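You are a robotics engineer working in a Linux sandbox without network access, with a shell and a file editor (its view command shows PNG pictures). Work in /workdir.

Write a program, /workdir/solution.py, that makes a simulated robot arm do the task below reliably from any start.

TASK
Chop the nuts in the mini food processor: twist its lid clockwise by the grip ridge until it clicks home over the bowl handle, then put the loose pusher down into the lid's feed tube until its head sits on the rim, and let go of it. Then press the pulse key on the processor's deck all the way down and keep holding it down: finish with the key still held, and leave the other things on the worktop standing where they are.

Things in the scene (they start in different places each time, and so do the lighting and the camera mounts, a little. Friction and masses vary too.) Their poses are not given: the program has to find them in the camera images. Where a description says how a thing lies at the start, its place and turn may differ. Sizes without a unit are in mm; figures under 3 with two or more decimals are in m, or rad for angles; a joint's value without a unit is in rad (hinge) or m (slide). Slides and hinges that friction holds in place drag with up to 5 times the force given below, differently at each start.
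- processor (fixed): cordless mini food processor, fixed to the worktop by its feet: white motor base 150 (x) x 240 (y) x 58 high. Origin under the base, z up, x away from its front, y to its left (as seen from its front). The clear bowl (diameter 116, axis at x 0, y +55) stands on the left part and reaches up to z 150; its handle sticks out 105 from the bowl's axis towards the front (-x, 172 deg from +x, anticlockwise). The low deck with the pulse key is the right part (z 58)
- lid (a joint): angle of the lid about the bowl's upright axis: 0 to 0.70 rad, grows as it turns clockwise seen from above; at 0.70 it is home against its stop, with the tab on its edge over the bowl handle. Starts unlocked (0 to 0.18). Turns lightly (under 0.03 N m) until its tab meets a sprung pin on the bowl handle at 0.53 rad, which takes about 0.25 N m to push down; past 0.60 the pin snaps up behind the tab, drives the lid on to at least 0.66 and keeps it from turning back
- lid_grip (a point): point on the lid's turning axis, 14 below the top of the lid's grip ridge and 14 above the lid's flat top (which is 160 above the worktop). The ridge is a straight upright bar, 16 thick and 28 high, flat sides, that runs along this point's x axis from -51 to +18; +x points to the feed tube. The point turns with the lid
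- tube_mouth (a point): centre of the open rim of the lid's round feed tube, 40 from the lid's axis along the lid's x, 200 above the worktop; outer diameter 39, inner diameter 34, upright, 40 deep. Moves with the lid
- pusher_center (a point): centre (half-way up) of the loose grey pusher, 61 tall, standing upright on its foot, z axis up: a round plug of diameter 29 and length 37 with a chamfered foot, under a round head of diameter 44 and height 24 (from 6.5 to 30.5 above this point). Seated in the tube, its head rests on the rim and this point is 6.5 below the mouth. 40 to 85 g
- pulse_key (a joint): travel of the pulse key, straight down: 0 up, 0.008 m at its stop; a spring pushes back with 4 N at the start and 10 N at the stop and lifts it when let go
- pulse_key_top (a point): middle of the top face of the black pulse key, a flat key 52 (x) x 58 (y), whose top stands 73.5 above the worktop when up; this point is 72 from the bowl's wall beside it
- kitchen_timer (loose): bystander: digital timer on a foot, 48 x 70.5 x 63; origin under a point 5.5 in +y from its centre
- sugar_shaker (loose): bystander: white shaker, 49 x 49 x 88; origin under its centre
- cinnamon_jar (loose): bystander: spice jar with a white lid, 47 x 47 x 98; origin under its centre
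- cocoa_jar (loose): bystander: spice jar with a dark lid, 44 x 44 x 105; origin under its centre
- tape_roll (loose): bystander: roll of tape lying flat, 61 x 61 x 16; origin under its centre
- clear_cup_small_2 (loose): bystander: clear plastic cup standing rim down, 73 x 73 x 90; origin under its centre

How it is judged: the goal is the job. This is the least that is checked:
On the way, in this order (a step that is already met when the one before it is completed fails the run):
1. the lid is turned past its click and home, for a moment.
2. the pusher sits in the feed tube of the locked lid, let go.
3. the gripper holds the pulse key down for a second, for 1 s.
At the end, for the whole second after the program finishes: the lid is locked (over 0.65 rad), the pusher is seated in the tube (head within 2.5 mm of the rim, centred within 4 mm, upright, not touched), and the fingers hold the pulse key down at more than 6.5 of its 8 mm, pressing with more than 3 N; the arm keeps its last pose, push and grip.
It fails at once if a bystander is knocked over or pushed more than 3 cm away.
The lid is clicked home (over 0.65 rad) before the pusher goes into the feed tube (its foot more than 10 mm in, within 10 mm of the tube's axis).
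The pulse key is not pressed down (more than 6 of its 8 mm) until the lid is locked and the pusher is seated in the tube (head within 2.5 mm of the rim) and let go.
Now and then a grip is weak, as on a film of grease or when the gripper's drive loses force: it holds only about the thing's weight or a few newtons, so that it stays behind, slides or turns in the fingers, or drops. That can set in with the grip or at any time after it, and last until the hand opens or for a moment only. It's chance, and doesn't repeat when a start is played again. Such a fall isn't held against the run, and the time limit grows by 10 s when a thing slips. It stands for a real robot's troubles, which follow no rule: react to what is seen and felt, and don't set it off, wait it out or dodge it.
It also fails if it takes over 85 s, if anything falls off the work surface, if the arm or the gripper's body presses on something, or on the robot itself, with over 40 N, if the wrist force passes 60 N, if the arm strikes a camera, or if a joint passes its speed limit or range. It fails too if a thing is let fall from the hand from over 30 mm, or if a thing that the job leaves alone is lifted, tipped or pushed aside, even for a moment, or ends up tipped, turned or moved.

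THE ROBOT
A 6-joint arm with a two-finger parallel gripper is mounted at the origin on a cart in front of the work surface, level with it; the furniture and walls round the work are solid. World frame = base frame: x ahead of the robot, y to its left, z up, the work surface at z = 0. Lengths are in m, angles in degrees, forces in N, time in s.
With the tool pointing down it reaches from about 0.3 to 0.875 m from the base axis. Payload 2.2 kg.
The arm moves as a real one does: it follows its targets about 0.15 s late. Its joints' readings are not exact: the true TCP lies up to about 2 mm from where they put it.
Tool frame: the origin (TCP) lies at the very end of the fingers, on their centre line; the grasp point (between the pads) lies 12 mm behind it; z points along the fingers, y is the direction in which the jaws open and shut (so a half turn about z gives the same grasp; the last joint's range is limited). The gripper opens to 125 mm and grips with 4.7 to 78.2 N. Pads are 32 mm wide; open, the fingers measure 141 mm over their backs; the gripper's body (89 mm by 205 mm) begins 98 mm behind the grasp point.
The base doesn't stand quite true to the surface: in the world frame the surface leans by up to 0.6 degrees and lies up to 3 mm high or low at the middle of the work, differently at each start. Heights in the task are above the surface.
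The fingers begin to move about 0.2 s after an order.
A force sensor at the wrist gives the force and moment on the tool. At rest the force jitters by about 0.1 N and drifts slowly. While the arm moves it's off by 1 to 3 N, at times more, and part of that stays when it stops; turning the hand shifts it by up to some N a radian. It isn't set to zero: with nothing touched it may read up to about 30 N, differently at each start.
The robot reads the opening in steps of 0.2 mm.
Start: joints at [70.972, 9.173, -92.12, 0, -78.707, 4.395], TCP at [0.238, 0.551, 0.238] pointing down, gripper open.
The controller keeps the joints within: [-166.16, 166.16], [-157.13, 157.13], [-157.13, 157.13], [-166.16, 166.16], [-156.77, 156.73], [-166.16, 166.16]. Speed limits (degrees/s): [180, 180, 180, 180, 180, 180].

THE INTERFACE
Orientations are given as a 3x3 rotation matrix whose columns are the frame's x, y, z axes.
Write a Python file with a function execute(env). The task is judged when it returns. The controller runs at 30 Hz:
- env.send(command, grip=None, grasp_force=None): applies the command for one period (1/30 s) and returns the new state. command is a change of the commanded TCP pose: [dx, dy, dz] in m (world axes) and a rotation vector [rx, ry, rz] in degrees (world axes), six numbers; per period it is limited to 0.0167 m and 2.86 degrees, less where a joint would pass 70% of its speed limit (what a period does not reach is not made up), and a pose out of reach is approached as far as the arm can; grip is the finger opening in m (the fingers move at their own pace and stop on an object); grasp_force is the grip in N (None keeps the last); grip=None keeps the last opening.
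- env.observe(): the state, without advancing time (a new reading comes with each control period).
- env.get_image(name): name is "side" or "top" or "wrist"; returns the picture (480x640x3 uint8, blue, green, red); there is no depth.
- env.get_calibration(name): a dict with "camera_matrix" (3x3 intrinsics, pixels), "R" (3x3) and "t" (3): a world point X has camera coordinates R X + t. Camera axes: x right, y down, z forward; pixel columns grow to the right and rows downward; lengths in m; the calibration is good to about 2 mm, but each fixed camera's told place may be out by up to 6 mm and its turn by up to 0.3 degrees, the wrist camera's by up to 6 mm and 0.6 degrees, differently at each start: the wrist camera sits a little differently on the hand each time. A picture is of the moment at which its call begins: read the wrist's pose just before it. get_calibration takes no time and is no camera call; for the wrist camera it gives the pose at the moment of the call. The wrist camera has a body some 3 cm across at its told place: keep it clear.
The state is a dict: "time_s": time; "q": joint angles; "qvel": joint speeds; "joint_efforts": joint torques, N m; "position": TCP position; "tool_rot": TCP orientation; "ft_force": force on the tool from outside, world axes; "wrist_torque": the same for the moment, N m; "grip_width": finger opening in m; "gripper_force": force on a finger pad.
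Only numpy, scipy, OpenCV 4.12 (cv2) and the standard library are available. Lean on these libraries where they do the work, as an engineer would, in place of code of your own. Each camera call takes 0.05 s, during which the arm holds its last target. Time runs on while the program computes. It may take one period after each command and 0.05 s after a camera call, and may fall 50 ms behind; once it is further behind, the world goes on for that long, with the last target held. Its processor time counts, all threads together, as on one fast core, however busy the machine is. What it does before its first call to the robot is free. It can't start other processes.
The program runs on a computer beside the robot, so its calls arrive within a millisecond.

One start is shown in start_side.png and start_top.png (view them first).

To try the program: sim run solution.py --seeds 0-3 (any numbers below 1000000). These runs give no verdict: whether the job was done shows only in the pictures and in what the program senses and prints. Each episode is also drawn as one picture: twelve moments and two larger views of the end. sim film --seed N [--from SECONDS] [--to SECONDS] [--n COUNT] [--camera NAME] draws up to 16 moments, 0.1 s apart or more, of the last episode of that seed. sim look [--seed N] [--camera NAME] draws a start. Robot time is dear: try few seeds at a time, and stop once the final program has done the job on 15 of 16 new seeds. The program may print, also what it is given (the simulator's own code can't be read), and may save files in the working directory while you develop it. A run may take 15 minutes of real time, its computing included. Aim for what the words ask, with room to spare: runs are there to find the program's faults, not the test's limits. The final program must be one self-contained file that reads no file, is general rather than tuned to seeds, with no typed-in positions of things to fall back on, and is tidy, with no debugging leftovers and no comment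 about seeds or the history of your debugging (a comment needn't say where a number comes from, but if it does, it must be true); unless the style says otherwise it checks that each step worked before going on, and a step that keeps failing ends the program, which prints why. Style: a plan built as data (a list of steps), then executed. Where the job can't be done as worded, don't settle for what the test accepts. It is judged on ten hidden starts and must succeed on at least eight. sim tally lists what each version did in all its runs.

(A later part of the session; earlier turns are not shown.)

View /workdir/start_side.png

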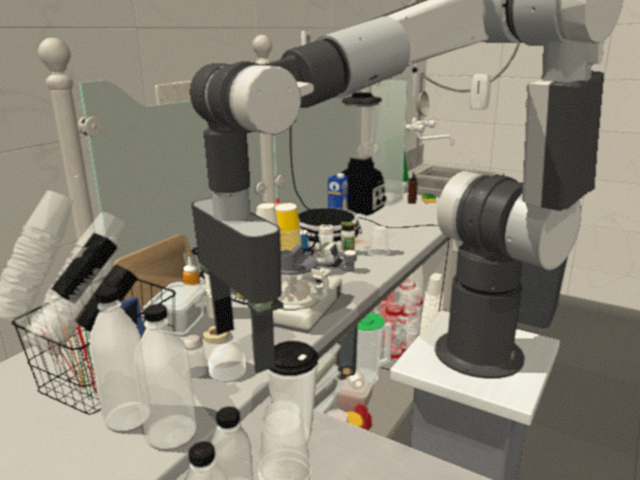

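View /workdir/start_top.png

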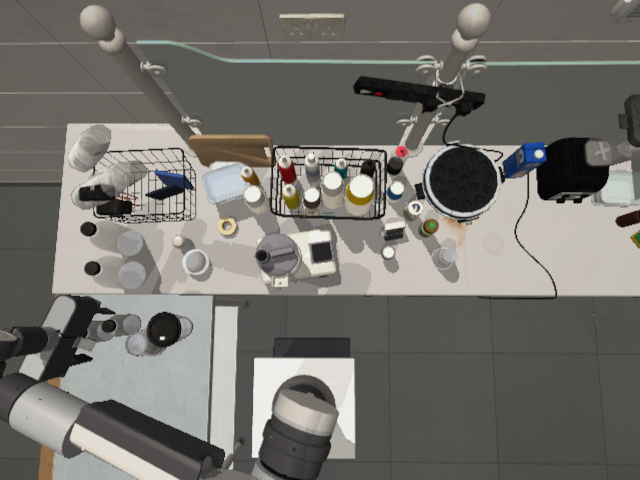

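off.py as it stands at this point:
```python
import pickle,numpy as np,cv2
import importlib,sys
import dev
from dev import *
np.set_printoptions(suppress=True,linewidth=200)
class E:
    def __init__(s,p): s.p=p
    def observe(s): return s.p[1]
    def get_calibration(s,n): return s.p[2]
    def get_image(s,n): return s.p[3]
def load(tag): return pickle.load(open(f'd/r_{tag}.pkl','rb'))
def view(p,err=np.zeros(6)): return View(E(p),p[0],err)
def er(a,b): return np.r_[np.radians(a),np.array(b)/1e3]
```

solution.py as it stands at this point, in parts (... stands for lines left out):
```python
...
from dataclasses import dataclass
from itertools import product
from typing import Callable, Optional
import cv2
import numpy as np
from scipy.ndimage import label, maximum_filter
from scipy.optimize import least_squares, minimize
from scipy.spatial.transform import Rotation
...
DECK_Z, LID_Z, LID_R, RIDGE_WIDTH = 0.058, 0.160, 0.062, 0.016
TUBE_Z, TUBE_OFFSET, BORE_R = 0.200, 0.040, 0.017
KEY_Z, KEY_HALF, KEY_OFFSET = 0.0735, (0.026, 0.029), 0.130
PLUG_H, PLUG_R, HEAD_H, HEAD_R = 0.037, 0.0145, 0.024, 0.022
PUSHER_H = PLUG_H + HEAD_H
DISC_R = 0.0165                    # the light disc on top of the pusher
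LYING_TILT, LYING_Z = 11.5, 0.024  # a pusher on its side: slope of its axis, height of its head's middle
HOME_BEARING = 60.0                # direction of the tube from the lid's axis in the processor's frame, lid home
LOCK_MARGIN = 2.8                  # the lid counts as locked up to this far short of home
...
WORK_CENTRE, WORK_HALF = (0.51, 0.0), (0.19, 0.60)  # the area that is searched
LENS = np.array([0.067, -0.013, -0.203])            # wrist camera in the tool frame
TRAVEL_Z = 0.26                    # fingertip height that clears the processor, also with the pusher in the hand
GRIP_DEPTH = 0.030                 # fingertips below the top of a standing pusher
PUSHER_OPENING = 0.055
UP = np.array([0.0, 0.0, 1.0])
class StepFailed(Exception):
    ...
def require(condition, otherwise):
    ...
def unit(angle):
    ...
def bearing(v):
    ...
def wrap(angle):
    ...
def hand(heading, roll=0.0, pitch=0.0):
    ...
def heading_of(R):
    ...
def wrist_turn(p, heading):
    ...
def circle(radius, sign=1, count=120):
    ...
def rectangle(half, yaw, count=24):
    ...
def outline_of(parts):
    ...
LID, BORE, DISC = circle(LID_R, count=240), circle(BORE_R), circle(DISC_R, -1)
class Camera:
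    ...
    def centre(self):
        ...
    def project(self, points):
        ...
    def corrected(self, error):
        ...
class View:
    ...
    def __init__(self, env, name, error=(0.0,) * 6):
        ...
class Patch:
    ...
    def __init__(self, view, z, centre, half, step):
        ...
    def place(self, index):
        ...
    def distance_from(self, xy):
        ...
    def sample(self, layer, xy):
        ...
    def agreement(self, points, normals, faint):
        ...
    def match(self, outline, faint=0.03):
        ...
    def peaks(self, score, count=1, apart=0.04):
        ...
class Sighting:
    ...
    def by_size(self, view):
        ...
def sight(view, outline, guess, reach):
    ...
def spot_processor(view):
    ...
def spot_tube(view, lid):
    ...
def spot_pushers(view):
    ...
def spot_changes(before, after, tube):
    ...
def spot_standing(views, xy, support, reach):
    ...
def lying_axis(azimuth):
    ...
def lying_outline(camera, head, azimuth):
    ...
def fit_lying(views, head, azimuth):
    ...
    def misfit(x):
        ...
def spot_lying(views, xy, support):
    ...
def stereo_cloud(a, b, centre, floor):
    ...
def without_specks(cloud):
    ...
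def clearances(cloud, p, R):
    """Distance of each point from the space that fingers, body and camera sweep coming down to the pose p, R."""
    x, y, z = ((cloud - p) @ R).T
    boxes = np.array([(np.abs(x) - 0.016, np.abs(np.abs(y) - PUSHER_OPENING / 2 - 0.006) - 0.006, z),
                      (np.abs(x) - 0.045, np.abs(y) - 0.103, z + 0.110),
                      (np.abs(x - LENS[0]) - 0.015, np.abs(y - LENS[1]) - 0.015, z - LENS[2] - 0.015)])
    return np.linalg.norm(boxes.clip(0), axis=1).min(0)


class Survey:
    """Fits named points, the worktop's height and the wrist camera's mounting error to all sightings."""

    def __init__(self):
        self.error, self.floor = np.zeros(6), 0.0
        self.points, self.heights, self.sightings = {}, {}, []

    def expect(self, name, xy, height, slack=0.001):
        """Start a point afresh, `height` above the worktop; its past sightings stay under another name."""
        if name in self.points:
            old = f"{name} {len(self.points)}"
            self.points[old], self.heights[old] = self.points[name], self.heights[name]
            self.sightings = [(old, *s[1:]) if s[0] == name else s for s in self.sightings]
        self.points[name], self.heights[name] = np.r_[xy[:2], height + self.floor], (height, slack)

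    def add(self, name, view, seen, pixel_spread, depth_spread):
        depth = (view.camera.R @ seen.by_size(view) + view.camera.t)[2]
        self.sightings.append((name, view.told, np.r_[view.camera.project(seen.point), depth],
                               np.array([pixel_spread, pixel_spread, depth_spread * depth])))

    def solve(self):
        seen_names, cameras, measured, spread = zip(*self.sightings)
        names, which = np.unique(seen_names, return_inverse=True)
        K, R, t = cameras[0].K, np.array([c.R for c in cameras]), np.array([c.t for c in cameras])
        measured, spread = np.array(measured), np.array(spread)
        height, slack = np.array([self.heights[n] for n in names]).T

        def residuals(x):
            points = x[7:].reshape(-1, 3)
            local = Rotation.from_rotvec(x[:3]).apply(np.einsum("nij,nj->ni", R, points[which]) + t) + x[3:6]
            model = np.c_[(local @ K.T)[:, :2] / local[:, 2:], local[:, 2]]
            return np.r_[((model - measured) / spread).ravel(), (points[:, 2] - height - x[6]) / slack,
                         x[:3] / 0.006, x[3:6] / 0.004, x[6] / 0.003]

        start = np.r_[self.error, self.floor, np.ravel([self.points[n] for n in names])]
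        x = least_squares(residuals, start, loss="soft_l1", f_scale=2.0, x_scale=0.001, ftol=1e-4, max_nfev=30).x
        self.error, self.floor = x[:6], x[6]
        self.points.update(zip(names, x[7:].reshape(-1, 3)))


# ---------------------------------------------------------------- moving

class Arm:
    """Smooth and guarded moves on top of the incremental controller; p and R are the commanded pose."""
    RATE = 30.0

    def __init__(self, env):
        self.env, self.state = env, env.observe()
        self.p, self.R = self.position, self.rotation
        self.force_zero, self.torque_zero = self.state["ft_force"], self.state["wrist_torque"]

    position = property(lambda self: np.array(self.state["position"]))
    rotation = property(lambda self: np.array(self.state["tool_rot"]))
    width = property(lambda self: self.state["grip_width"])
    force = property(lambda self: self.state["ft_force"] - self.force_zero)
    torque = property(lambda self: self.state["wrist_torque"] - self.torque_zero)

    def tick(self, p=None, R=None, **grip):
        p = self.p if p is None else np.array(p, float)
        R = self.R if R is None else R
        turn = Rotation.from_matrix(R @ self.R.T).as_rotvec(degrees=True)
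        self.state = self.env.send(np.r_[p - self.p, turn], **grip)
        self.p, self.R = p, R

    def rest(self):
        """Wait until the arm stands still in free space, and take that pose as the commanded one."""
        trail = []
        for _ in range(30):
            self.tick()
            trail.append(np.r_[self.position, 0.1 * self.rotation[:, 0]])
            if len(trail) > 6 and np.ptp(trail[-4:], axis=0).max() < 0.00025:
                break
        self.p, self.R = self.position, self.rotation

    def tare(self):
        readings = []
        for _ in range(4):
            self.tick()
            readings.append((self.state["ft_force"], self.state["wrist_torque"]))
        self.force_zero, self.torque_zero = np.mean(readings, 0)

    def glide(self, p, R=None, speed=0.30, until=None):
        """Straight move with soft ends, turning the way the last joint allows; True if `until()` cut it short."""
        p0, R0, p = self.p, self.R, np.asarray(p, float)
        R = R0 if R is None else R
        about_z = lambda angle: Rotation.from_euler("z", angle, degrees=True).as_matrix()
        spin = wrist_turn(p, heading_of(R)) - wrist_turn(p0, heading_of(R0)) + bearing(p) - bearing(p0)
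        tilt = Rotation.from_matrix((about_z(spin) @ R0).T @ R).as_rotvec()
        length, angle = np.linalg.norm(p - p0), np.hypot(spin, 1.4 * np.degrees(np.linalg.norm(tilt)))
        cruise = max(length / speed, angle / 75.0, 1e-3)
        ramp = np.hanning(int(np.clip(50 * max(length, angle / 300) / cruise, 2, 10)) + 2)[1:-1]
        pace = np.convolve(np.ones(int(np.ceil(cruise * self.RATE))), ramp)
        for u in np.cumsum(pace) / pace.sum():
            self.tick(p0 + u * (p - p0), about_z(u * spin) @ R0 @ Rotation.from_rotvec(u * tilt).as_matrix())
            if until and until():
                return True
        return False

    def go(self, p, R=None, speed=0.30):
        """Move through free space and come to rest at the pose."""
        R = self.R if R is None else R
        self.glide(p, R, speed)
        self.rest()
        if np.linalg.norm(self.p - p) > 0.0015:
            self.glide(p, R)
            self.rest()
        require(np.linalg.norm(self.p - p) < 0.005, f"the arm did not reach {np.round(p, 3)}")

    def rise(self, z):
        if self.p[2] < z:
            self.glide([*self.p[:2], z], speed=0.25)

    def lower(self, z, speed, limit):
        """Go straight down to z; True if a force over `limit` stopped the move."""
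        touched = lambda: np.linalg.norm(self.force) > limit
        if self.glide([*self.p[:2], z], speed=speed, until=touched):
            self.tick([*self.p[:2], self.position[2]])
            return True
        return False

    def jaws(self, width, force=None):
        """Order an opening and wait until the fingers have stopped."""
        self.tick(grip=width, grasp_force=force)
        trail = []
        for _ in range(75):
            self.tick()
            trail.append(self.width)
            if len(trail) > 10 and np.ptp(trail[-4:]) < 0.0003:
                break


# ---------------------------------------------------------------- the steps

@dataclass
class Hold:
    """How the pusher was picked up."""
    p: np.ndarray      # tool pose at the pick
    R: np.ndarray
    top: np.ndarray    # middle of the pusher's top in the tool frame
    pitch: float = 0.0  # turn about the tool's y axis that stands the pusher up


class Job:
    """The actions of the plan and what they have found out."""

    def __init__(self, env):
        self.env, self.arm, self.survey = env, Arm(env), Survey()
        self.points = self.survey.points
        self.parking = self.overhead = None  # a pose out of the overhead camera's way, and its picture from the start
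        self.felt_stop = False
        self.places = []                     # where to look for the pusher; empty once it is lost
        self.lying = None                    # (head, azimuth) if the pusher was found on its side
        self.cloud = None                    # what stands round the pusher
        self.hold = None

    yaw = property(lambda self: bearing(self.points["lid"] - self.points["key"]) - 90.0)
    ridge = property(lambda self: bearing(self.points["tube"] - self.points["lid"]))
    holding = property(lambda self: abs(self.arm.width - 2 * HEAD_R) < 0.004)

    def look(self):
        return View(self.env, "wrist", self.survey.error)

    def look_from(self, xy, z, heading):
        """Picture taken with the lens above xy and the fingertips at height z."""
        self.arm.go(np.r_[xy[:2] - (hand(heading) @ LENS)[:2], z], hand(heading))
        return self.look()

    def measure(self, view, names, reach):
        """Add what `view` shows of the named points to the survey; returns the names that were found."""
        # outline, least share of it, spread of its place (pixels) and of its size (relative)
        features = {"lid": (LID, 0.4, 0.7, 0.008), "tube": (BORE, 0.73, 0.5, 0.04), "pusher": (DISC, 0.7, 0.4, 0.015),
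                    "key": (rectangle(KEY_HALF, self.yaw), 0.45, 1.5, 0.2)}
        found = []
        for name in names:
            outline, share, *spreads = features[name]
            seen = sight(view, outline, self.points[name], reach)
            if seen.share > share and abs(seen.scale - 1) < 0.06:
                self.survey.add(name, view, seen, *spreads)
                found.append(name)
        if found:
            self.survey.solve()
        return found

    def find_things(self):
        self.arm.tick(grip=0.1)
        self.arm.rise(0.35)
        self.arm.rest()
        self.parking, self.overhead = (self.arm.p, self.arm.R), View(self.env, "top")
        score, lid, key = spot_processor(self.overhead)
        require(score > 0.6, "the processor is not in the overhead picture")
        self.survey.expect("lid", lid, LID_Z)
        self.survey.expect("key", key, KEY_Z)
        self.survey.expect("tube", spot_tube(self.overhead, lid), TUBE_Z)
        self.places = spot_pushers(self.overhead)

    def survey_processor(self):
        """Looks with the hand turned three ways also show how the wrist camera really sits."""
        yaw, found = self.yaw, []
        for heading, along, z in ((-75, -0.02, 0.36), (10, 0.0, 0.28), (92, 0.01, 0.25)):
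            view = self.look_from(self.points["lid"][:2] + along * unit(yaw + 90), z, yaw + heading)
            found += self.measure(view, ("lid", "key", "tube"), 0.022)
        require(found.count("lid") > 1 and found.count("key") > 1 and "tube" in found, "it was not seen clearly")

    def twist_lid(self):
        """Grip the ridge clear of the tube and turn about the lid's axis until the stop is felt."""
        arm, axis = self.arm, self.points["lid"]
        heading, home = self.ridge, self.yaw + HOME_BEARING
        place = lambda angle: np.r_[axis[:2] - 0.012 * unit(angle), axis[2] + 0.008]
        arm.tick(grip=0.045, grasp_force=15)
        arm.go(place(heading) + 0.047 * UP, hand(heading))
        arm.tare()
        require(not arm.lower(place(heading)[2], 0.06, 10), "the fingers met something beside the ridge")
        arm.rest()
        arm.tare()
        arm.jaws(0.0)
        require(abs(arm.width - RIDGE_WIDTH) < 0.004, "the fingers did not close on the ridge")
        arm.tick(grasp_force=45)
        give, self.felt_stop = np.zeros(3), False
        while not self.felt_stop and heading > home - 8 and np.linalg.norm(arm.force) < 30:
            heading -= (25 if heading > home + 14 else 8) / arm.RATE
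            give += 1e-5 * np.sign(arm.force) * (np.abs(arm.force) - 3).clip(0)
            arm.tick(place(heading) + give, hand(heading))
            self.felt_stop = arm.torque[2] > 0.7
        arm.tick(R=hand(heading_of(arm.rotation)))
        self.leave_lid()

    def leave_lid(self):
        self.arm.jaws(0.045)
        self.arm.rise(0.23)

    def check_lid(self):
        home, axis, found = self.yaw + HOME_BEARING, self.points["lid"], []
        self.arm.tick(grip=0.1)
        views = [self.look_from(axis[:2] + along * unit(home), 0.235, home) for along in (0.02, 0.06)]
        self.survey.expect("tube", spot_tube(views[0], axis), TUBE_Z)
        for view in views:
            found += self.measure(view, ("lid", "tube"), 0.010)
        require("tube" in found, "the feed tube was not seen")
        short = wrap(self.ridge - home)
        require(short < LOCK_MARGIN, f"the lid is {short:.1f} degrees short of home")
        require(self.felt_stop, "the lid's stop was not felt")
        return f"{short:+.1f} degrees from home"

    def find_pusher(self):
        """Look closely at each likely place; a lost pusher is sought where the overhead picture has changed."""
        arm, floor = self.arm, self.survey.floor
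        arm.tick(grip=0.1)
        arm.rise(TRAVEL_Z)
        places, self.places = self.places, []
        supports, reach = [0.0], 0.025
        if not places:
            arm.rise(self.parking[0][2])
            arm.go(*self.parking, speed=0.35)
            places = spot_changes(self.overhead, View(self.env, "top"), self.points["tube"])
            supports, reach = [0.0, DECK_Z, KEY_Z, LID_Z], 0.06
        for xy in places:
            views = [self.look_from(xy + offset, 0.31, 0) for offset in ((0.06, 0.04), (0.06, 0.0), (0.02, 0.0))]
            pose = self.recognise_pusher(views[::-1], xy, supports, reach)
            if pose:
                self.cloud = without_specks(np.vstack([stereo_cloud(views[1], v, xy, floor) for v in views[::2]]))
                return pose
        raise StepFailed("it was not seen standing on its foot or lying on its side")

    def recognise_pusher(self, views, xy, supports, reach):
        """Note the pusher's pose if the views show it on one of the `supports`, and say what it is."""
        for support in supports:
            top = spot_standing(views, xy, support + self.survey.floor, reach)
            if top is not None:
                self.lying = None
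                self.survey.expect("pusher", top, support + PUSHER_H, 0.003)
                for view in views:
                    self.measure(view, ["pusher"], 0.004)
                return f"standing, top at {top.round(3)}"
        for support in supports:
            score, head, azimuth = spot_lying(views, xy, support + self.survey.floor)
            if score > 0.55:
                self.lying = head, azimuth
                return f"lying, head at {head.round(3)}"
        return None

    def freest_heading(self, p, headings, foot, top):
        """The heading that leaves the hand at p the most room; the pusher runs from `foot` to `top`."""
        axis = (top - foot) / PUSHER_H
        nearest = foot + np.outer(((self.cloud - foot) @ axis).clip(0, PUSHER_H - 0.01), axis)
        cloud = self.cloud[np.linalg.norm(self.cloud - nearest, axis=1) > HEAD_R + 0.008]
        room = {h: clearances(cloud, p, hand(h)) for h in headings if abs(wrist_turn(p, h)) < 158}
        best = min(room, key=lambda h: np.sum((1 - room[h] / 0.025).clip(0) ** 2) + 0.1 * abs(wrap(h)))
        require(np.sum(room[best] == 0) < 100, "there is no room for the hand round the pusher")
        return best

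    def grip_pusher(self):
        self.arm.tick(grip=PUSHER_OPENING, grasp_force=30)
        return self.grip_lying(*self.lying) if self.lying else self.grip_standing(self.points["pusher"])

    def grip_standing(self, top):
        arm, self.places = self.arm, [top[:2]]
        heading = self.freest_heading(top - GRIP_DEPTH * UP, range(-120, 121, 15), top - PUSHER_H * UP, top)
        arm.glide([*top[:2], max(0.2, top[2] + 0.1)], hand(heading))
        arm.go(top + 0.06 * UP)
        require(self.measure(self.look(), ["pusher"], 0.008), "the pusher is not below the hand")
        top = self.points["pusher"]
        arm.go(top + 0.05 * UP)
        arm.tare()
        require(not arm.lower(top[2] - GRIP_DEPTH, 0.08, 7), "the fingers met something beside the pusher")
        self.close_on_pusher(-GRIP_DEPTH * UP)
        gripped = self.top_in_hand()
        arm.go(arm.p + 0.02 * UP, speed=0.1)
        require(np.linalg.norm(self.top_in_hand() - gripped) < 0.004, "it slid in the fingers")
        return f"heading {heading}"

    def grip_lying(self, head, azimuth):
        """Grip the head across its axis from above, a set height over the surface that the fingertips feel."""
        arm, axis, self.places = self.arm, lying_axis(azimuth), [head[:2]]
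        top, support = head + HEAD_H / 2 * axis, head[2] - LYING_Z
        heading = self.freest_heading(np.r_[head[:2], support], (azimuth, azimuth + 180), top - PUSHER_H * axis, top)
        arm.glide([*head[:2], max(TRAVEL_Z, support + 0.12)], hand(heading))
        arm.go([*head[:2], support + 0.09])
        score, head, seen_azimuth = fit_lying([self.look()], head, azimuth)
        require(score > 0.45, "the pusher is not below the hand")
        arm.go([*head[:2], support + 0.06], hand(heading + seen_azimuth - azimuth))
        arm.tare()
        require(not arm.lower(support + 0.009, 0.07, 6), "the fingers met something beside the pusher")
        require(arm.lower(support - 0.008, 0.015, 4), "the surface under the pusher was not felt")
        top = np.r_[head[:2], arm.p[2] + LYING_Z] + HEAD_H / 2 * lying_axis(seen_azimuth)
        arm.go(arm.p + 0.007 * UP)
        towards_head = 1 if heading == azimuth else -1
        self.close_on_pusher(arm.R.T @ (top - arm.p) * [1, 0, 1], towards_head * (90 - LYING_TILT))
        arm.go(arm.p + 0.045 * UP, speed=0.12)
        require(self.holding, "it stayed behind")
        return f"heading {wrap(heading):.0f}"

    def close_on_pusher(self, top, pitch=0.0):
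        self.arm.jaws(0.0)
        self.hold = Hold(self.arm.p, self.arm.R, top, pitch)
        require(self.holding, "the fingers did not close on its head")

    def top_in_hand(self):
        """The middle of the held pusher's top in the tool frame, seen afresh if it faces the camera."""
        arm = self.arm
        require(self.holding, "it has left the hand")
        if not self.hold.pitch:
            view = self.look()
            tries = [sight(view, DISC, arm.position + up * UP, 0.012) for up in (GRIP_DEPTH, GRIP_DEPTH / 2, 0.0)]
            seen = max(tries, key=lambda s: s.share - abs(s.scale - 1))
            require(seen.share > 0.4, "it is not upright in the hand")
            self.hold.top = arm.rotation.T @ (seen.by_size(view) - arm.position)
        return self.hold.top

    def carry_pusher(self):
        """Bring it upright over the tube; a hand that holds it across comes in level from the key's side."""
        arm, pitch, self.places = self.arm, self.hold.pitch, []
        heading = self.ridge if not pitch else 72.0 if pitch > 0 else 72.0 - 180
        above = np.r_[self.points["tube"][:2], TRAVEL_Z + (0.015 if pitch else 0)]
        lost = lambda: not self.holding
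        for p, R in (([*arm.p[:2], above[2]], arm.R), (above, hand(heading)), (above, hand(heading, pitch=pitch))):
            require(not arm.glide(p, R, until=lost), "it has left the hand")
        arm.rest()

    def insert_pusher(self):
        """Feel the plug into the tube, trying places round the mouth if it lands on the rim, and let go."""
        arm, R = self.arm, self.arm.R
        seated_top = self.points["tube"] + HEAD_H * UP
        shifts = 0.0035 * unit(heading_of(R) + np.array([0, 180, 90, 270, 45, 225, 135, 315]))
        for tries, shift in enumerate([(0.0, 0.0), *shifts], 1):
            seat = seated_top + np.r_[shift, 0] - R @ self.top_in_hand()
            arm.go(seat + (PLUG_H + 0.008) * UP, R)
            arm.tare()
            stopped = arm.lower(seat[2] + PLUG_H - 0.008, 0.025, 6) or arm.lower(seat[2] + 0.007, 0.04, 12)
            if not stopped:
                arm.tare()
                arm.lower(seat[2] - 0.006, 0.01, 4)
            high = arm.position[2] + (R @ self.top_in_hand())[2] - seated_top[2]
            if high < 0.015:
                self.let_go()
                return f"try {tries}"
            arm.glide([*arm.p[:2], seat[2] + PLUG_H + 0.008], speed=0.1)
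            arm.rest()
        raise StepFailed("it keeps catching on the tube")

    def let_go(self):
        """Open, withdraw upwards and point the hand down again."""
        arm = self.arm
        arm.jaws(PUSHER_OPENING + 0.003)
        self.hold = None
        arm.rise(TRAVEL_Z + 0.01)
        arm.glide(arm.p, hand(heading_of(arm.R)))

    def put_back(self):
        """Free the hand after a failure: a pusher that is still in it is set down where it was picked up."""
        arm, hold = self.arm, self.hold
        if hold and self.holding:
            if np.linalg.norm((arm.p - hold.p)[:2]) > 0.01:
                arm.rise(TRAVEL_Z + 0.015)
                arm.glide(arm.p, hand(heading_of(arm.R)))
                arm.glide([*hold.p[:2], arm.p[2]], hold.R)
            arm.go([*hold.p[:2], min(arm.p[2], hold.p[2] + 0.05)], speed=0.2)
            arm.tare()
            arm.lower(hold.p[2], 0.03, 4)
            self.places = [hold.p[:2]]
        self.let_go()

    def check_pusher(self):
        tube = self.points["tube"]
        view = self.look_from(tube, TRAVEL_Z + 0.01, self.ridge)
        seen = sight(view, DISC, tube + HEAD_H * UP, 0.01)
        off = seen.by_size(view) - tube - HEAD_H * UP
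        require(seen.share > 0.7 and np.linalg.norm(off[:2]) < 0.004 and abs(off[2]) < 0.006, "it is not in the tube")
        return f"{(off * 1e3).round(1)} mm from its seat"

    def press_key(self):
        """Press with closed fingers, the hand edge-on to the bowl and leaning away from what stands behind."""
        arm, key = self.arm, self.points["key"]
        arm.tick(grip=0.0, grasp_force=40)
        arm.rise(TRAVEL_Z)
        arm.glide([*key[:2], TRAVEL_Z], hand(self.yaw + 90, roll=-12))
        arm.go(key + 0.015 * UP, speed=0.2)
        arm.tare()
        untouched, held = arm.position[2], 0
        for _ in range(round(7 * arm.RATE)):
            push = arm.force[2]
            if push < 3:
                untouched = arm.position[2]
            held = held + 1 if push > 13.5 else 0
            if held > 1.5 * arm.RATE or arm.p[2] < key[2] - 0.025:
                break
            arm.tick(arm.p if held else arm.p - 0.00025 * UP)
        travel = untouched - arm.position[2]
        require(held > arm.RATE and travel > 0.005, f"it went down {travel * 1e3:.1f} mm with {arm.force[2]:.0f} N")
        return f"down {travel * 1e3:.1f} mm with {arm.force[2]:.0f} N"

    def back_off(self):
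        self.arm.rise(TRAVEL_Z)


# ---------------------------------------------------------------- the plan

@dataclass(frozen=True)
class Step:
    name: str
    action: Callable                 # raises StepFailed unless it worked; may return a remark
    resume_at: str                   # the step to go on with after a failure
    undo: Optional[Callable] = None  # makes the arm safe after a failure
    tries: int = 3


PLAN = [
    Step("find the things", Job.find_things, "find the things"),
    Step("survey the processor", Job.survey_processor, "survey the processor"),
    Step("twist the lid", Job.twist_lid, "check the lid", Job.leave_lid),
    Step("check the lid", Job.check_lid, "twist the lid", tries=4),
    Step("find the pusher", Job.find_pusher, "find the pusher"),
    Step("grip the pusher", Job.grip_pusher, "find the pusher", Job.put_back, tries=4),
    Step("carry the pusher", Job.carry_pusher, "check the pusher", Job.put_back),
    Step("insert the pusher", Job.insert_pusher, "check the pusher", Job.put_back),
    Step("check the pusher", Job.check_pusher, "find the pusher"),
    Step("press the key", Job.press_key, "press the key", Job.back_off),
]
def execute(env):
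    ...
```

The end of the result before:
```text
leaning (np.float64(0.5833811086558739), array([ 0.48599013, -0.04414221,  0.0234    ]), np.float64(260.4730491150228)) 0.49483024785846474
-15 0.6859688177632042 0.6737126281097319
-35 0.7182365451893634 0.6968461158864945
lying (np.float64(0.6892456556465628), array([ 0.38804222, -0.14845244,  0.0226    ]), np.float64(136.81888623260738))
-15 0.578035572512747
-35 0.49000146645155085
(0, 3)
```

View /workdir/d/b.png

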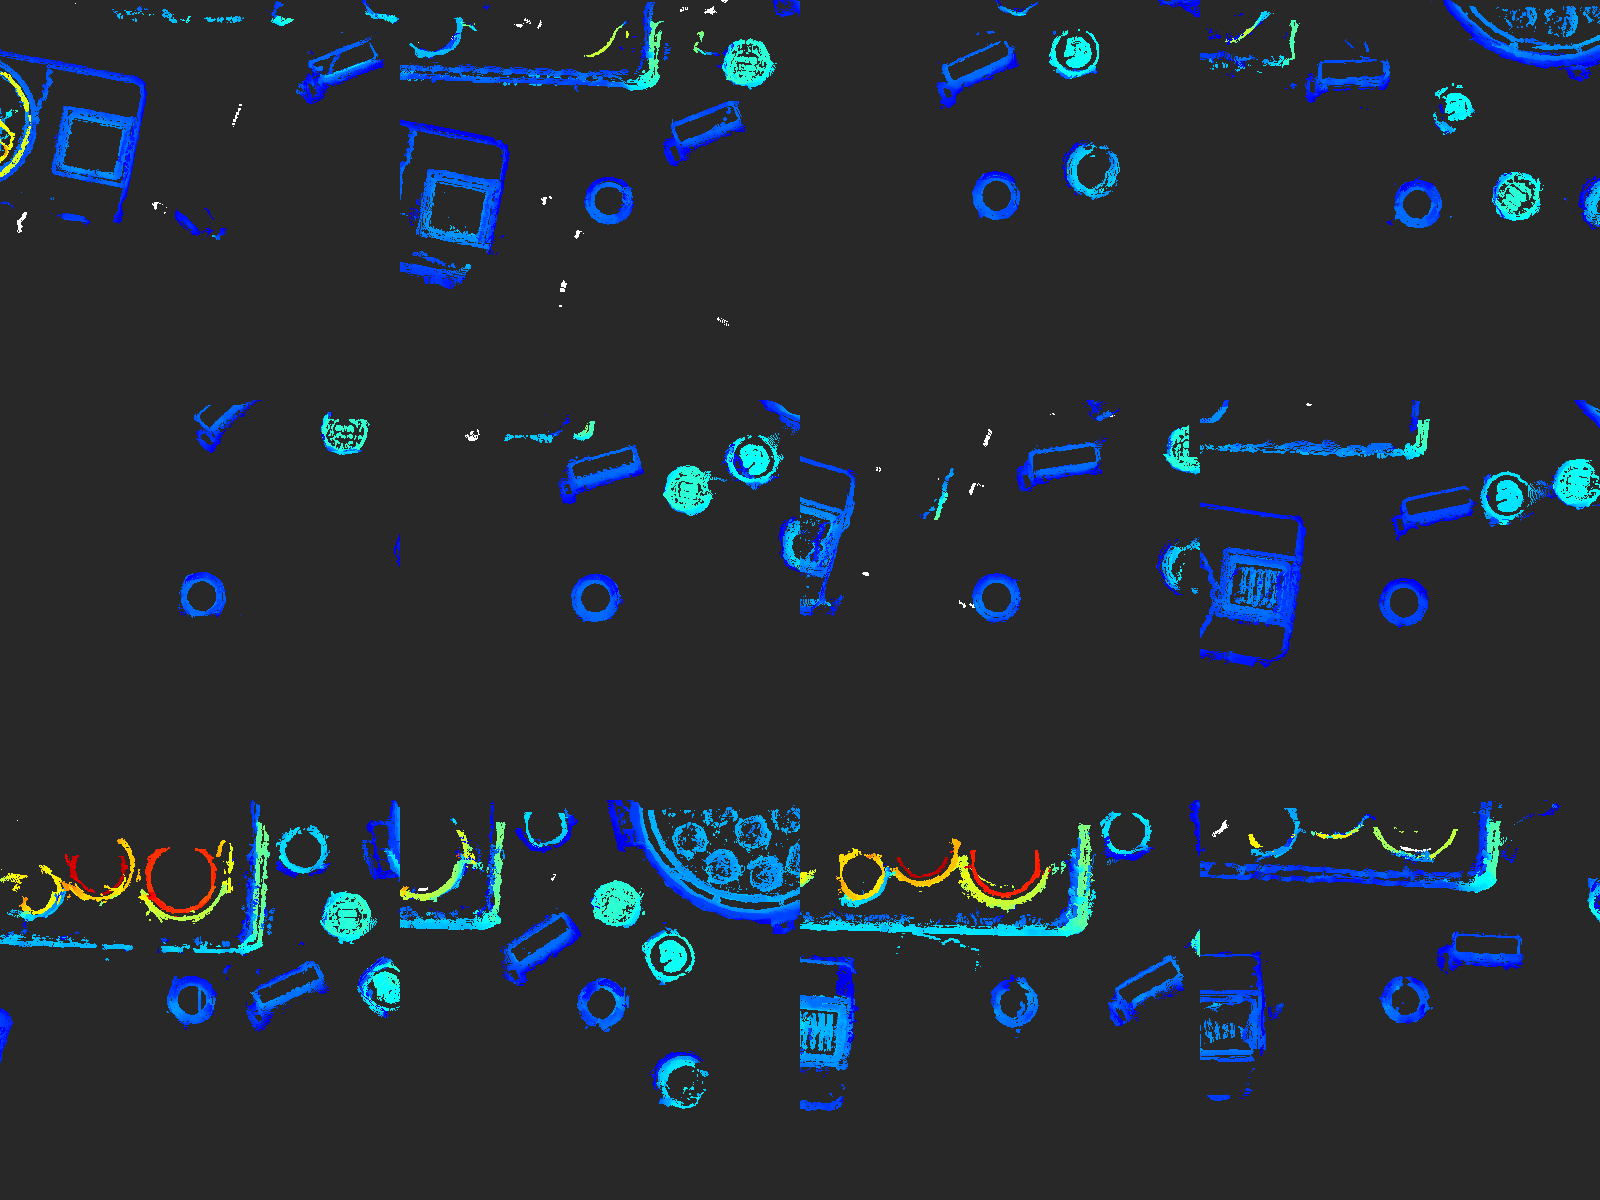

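```bash
cd /workdir; python3 - <<'E'
s=open('solution.py').read()
s=s.replace('require(score > 0.45, "the pusher is not below the hand")','require(score > 0.55, "it does not lie flat below the hand")')
s=s.replace("np.sum(room[best] == 0) < 100","np.sum(room[best] == 0) < 400")
s=s.replace('''        self.arm.jaws(0.0)
        self.hold =''','''        self.arm.jaws(0.0, 60 if pitch else 30)
        self.hold =''')
s=s.replace("self.arm.tick(grip=PUSHER_OPENING, grasp_force=30)","self.arm.tick(grip=PUSHER_OPENING)")
s=s.replace('''Job.find_pusher, "find the pusher"),''','''Job.find_pusher, "find the pusher", tries=2),''')
open('solution.py','w').write(s)
E
(cat solution.py inject.py; echo "WHEN=(10,45)"; cat rec.py) > dev_drop.py; cat solution.py rec.py > dev.py; sim run dev_drop.py --seeds 203,208-210 | cut -c1-200 | grep -v -e 'find the things' -e survey -e twist
```

```text
seed 203: ran (64.61 s, 3.26 s of it while the program computed)
  peaks (forces smoothed over 0.04 s; joint_speed as a share of its limit): {'wrist_N': 7.41, 'joint_speed': 0.45}
  printed:
    tag 42529
     16.8 s  check the lid: +0.7 degrees from home
     20.6 s  find the pusher: standing, top at [ 0.468 -0.202  0.059]
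     25.7 s  grip the pusher: heading 0
    released at [ 0.468 -0.197  0.259]
     28.5 s  carry the pusher: FAILED, it has left the hand
     29.9 s  check the pusher: FAILED, it is not in the tube
     46.8 s  find the pusher: FAILED, it was not seen standing on its foot or lying on its side
     63.2 s  find the pusher: FAILED, it was not seen standing on its foot or lying on its side
    Giving up: 'find the pusher' failed 2 times.
seed 208: ran (70.43 s, 0.55 s of it while the program computed)
  peaks (forces smoothed over 0.04 s; joint_speed as a share of its limit): {'wrist_N': 21.78, 'joint_speed': 0.51}
  printed:
    tag 98009
     16.2 s  check the lid: +0.3 degrees from home
     21.4 s  find the pusher: standing, top at [ 0.477 -0.345  0.063]
     26.7 s  grip the pusher: heading 60
    released at [ 0.477 -0.345  0.259]
     29.4 s  carry the pusher: FAILED, it has left the hand
     31.7 s  check the pusher: FAILED, it is not in the tube
     40.1 s  find the pusher: lying, head at [ 0.402 -0.327  0.025]
     47.2 s  grip the pusher: heading -9
     52.8 s  carry the pusher: done
     59.0 s  insert the pusher: try 1
     62.2 s  check the pusher: [2.4 0.1 1.9] mm from its seat
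     69.1 s  press the key: down 8.3 mm with 20 N
seed 209: ran (65.47 s, 0.55 s of it while the program computed)
  peaks (forces smoothed over 0.04 s; joint_speed as a share of its limit): {'wrist_N': 23.48, 'joint_speed': 0.46}
  printed:
    tag 28174
     16.9 s  check the lid: +0.2 degrees from home
     21.0 s  find the pusher: standing, top at [ 0.517 -0.203  0.062]
     26.1 s  grip the pusher: heading 0
    released at [ 0.519 -0.111  0.261]
     29.1 s  carry the pusher: FAILED, it has left the hand
     30.1 s  check the pusher: FAILED, it is not in the tube
     38.2 s  find the pusher: lying, head at [ 0.421 -0.154  0.025]
     45.4 s  grip the pusher: heading 64
     50.1 s  carry the pusher: done
     56.2 s  insert the pusher: try 1
     57.4 s  check the pusher: [2.1 0.  1.5] mm from its seat
     64.1 s  press the key: down 8.5 mm with 22 N
seed 210: ran (53.08 s, 1.42 s of it while the program computed)
  peaks (forces smoothed over 0.04 s; joint_speed as a share of its limit): {'wrist_N': 5.65, 'joint_speed': 0.45}
  printed:
    tag 87202
     16.8 s  check the lid: +0.1 degrees from home
     20.9 s  find the pusher: standing, top at [ 0.535 -0.221  0.06 ]
     26.2 s  grip the pusher: heading 15
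    released at [ 0.529 -0.186  0.26 ]
     29.2 s  carry the pusher: FAILED, it has left the hand
     31.0 s  check the pusher: FAILED, it is not in the tube
     39.4 s  find the pusher: lying, head at [ 0.53  -0.043  0.023]
     40.3 s  grip the pusher: FAILED, there is no room for the hand round the pusher
     43.3 s  find the pusher: lying, head at [ 0.53  -0.043  0.023]
     44.1 s  grip the pusher: FAILED, there is no room for the hand round the pusher
     46.9 s  find the pusher: lying, head at [ 0.53  -0.043  0.023]
     47.9 s  grip the pusher: FAILED, there is no room for the hand round the pusher
     50.8 s  find the pusher: lying, head at [ 0.53  -0.043  0.023]
     51.7 s  grip the pusher: FAILED, there is no room for the hand round the pusher
    Giving up: 'grip the pusher' failed 4 times.
seed 203 drawn, picture: /workdir/pics/film_40_203.png
seed 208 drawn, picture: /workdir/pics/film_40_208.png
seed 209 drawn, picture: /workdir/pics/film_40_209.png
seed 210 drawn, picture: /workdir/pics/film_40_210.png
4 run
```

```bash
cd /workdir; python3 - <<'E'
from off import *
o=[]
for t in '42529 87202'.split():
    log,pics=load(t);i=[k for k,p in enumerate(pics) if p[0]=='top'][1]
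    o.append(np.hstack([cv2.resize(pics[i][3][150:330,160:480],(640,360),interpolation=cv2.INTER_CUBIC),pics[i+2][3][:360]]))
cv2.imwrite('d/a.png',np.vstack(o))
E
```

View /workdir/d/a.png

View /workdir/pics/film_40_208.png

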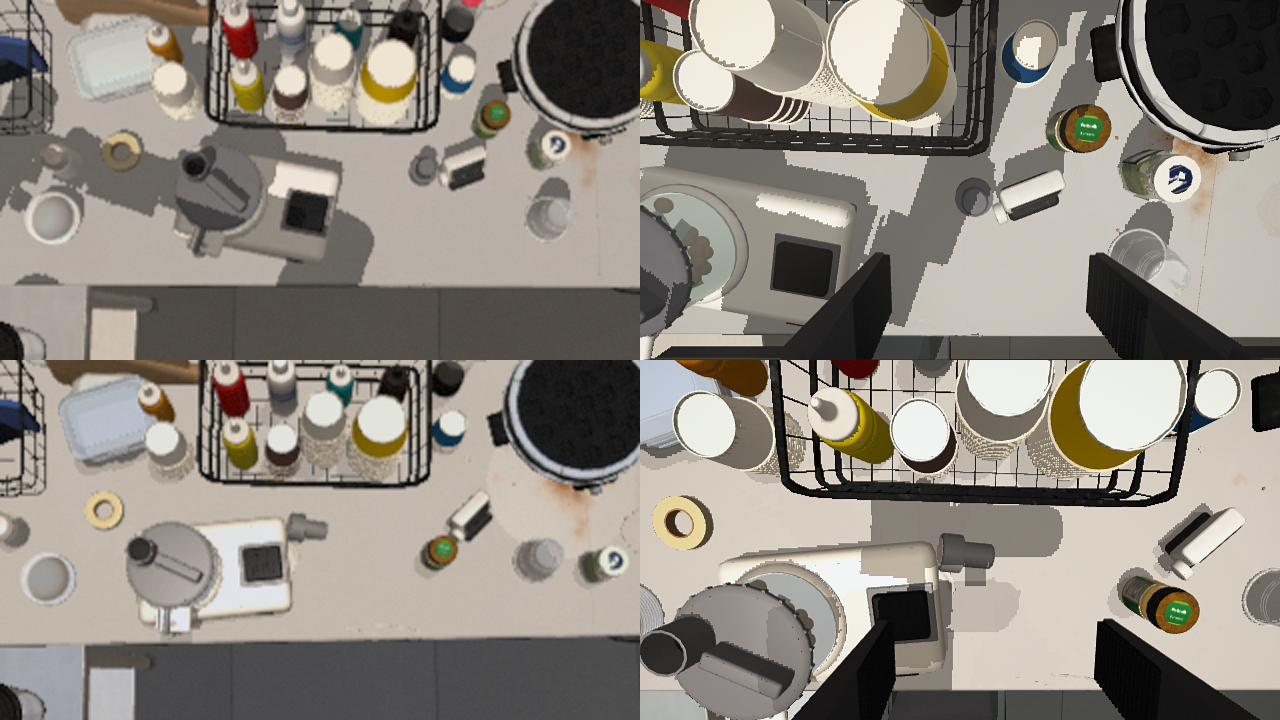

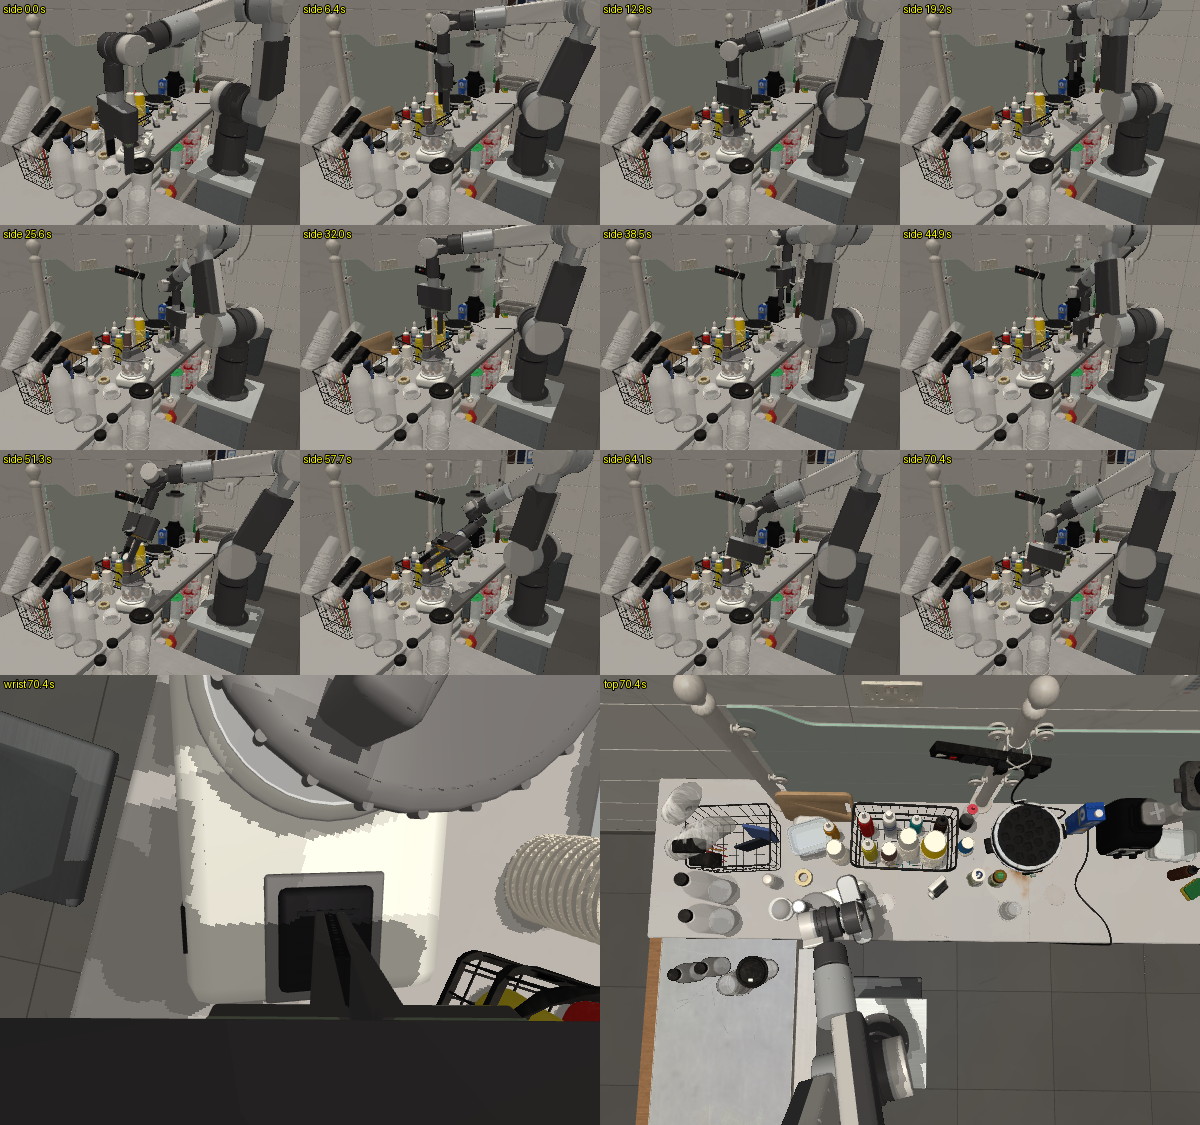

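```bash
cd /workdir; sed -i 's/np.linalg.norm(off\[:2\]) < 0.004/np.linalg.norm(off[:2]) < 0.005/' solution.py; rm d/r_*; cat solution.py rec.py > dev.py; sim run dev.py --seeds 300-315 | cut -c1-200 | grep -v -e 'find the things: done' -e 'survey.*done' -e 'twist.*done' -e drawn -e printed -e 'carry.*done' | sed 's/peaks.*limit): //'
```

```text
seed 300: ran (45.8 s, 0.18 s of it while the program computed)
  {'wrist_N': 23.67, 'joint_speed': 0.46}
    tag 34799
     16.4 s  check the lid: +0.5 degrees from home
     21.8 s  find the pusher: standing, top at [ 0.528 -0.411  0.061]
     27.7 s  grip the pusher: heading 45
     36.6 s  insert the pusher: try 1
     37.5 s  check the pusher: [0.4 0.7 2. ] mm from its seat
     44.5 s  press the key: down 8.4 mm with 22 N
seed 301: ran (43.6 s, 0.15 s of it while the program computed)
  {'wrist_N': 23.45, 'joint_speed': 0.55}
    tag 88460
     15.8 s  check the lid: -0.2 degrees from home
     20.5 s  find the pusher: standing, top at [ 0.39  -0.472  0.059]
     26.0 s  grip the pusher: heading 0
     34.3 s  insert the pusher: try 1
     35.2 s  check the pusher: [0.4 0.6 1.3] mm from its seat
     42.3 s  press the key: down 8.3 mm with 22 N
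seed 302: ran (42.28 s, 0.17 s of it while the program computed)
  {'wrist_N': 23.44, 'joint_speed': 0.46}
    tag 57042
     16.2 s  check the lid: +0.6 degrees from home
     20.3 s  find the pusher: standing, top at [ 0.393 -0.226  0.06 ]
     25.4 s  grip the pusher: heading 0
     33.2 s  insert the pusher: try 1
     34.1 s  check the pusher: [0.5 0.8 0.3] mm from its seat
     41.0 s  press the key: down 8.4 mm with 21 N
seed 303: ran (45.12 s, 0.17 s of it while the program computed)
  {'wrist_N': 24.31, 'joint_speed': 0.45}
    tag 21606
     16.7 s  check the lid: +0.5 degrees from home
     21.9 s  find the pusher: standing, top at [ 0.411 -0.394  0.06 ]
     27.3 s  grip the pusher: heading 15
     35.8 s  insert the pusher: try 1
     36.8 s  check the pusher: [0.6 0.6 1.4] mm from its seat
     43.8 s  press the key: down 8.4 mm with 22 N
seed 304: ran (44.25 s, 0.17 s of it while the program computed)
  {'wrist_N': 22.16, 'joint_speed': 0.46}
    tag 94012
     16.8 s  check the lid: +0.3 degrees from home
     21.7 s  find the pusher: standing, top at [ 0.507 -0.407  0.06 ]
     27.3 s  grip the pusher: heading 0
     35.2 s  insert the pusher: try 1
     36.1 s  check the pusher: [0.5 0.3 3. ] mm from its seat
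     43.0 s  press the key: down 8.4 mm with 21 N
seed 305: ran (41.89 s, 0.17 s of it while the program computed)
  {'wrist_N': 23.41, 'joint_speed': 0.49}
    tag 92759
     16.4 s  check the lid: -0.0 degrees from home
     20.1 s  find the pusher: standing, top at [ 0.421 -0.244  0.059]
     25.3 s  grip the pusher: heading 60
     32.6 s  insert the pusher: try 1
     33.5 s  check the pusher: [ 0.7  0.3 -0.5] mm from its seat
     40.6 s  press the key: down 8.3 mm with 21 N
seed 306: ran (41.85 s, 0.17 s of it while the program computed)
  {'wrist_N': 23.0, 'joint_speed': 0.46}
    tag 22612
     16.1 s  check the lid: +0.1 degrees from home
     20.1 s  find the pusher: standing, top at [ 0.515 -0.2    0.062]
     25.5 s  grip the pusher: heading -30
     33.1 s  insert the pusher: try 1
     34.0 s  check the pusher: [0.4 0.2 1.9] mm from its seat
     40.5 s  press the key: down 8.3 mm with 21 N
seed 307: ran (41.52 s, 0.17 s of it while the program computed)
  {'wrist_N': 22.5, 'joint_speed': 0.52}
    tag 97939
     16.5 s  check the lid: -0.7 degrees from home
     20.4 s  find the pusher: standing, top at [ 0.503 -0.134  0.061]
     25.5 s  grip the pusher: heading 0
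     32.5 s  insert the pusher: try 1
     33.4 s  check the pusher: [0.3 0.5 1.9] mm from its seat
     40.2 s  press the key: down 8.3 mm with 21 N
seed 308: ran (42.48 s, 0.19 s of it while the program computed)
  {'wrist_N': 21.79, 'joint_speed': 0.54}
    tag 80158
     16.4 s  check the lid: +0.7 degrees from home
     20.4 s  find the pusher: standing, top at [ 0.419 -0.259  0.06 ]
     25.5 s  grip the pusher: heading 0
     33.2 s  insert the pusher: try 1
     34.1 s  check the pusher: [0.2 0.9 1.6] mm from its seat
     41.2 s  press the key: down 8.3 mm with 20 N
seed 309: ran (42.06 s, 0.17 s of it while the program computed)
  {'wrist_N': 23.13, 'joint_speed': 0.5}
    tag 07070
     16.3 s  check the lid: +0.2 degrees from home
     20.3 s  find the pusher: standing, top at [ 0.432 -0.179  0.06 ]
     25.3 s  grip the pusher: heading 0
     32.9 s  insert the pusher: try 1
     33.8 s  check the pusher: [0.3 0.5 0.8] mm from its seat
     40.8 s  press the key: down 8.3 mm with 22 N
seed 310: ran (42.66 s, 0.17 s of it while the program computed)
  {'wrist_N': 23.89, 'joint_speed': 0.45}
    tag 65386
     16.4 s  check the lid: +0.7 degrees from home
     20.5 s  find the pusher: standing, top at [ 0.425 -0.165  0.059]
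     25.5 s  grip the pusher: heading 0
     33.3 s  insert the pusher: try 1
     34.3 s  check the pusher: [ 0.5  0.6 -0.1] mm from its seat
     41.4 s  press the key: down 8.4 mm with 22 N
seed 311: ran (44.48 s, 0.17 s of it while the program computed)
  {'wrist_N': 23.03, 'joint_speed': 0.52}
    tag 72975
     16.7 s  check the lid: +0.6 degrees from home
     21.9 s  find the pusher: standing, top at [ 0.434 -0.429  0.059]
     27.4 s  grip the pusher: heading 75
     35.6 s  insert the pusher: try 1
     36.5 s  check the pusher: [0.5 0.2 1. ] mm from its seat
     43.2 s  press the key: down 8.4 mm with 21 N
seed 312: ran (43.39 s, 0.17 s of it while the program computed)
  {'wrist_N': 22.65, 'joint_speed': 0.55}
    tag 22898
     15.9 s  check the lid: +0.1 degrees from home
     20.5 s  find the pusher: standing, top at [ 0.409 -0.444  0.06 ]
     25.9 s  grip the pusher: heading -15
     34.2 s  insert the pusher: try 1
     35.1 s  check the pusher: [ 0.4  0.6 -0.1] mm from its seat
     42.1 s  press the key: down 8.3 mm with 21 N
seed 313: ran (43.99 s, 0.17 s of it while the program computed)
  {'wrist_N': 24.95, 'joint_speed': 0.47}
    tag 42177
     16.1 s  check the lid: +0.5 degrees from home
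     20.6 s  find the pusher: standing, top at [ 0.517 -0.366  0.061]
     26.5 s  grip the pusher: heading 60
     34.4 s  insert the pusher: try 1
     35.3 s  check the pusher: [0.4 0.6 1. ] mm from its seat
     42.7 s  press the key: down 8.3 mm with 23 N
seed 314: ran (45.56 s, 0.17 s of it while the program computed)
  {'wrist_N': 22.28, 'joint_speed': 0.45}
    tag 72457
     16.6 s  check the lid: +0.8 degrees from home
     22.2 s  find the pusher: standing, top at [ 0.444 -0.432  0.062]
     27.7 s  grip the pusher: heading -30
     36.1 s  insert the pusher: try 1
     37.1 s  check the pusher: [0.2 0.9 1.3] mm from its seat
     44.3 s  press the key: down 8.3 mm with 21 N
seed 315: ran (42.18 s, 0.17 s of it while the program computed)
  {'wrist_N': 23.86, 'joint_speed': 0.51}
    tag 08694
     15.9 s  check the lid: +0.1 degrees from home
     20.2 s  find the pusher: standing, top at [ 0.464 -0.271  0.061]
     25.3 s  grip the pusher: heading 0
     33.2 s  insert the pusher: try 1
     34.1 s  check the pusher: [0.3 0.5 1.4] mm from its seat
     40.9 s  press the key: down 8.3 mm with 22 N
16 run
```

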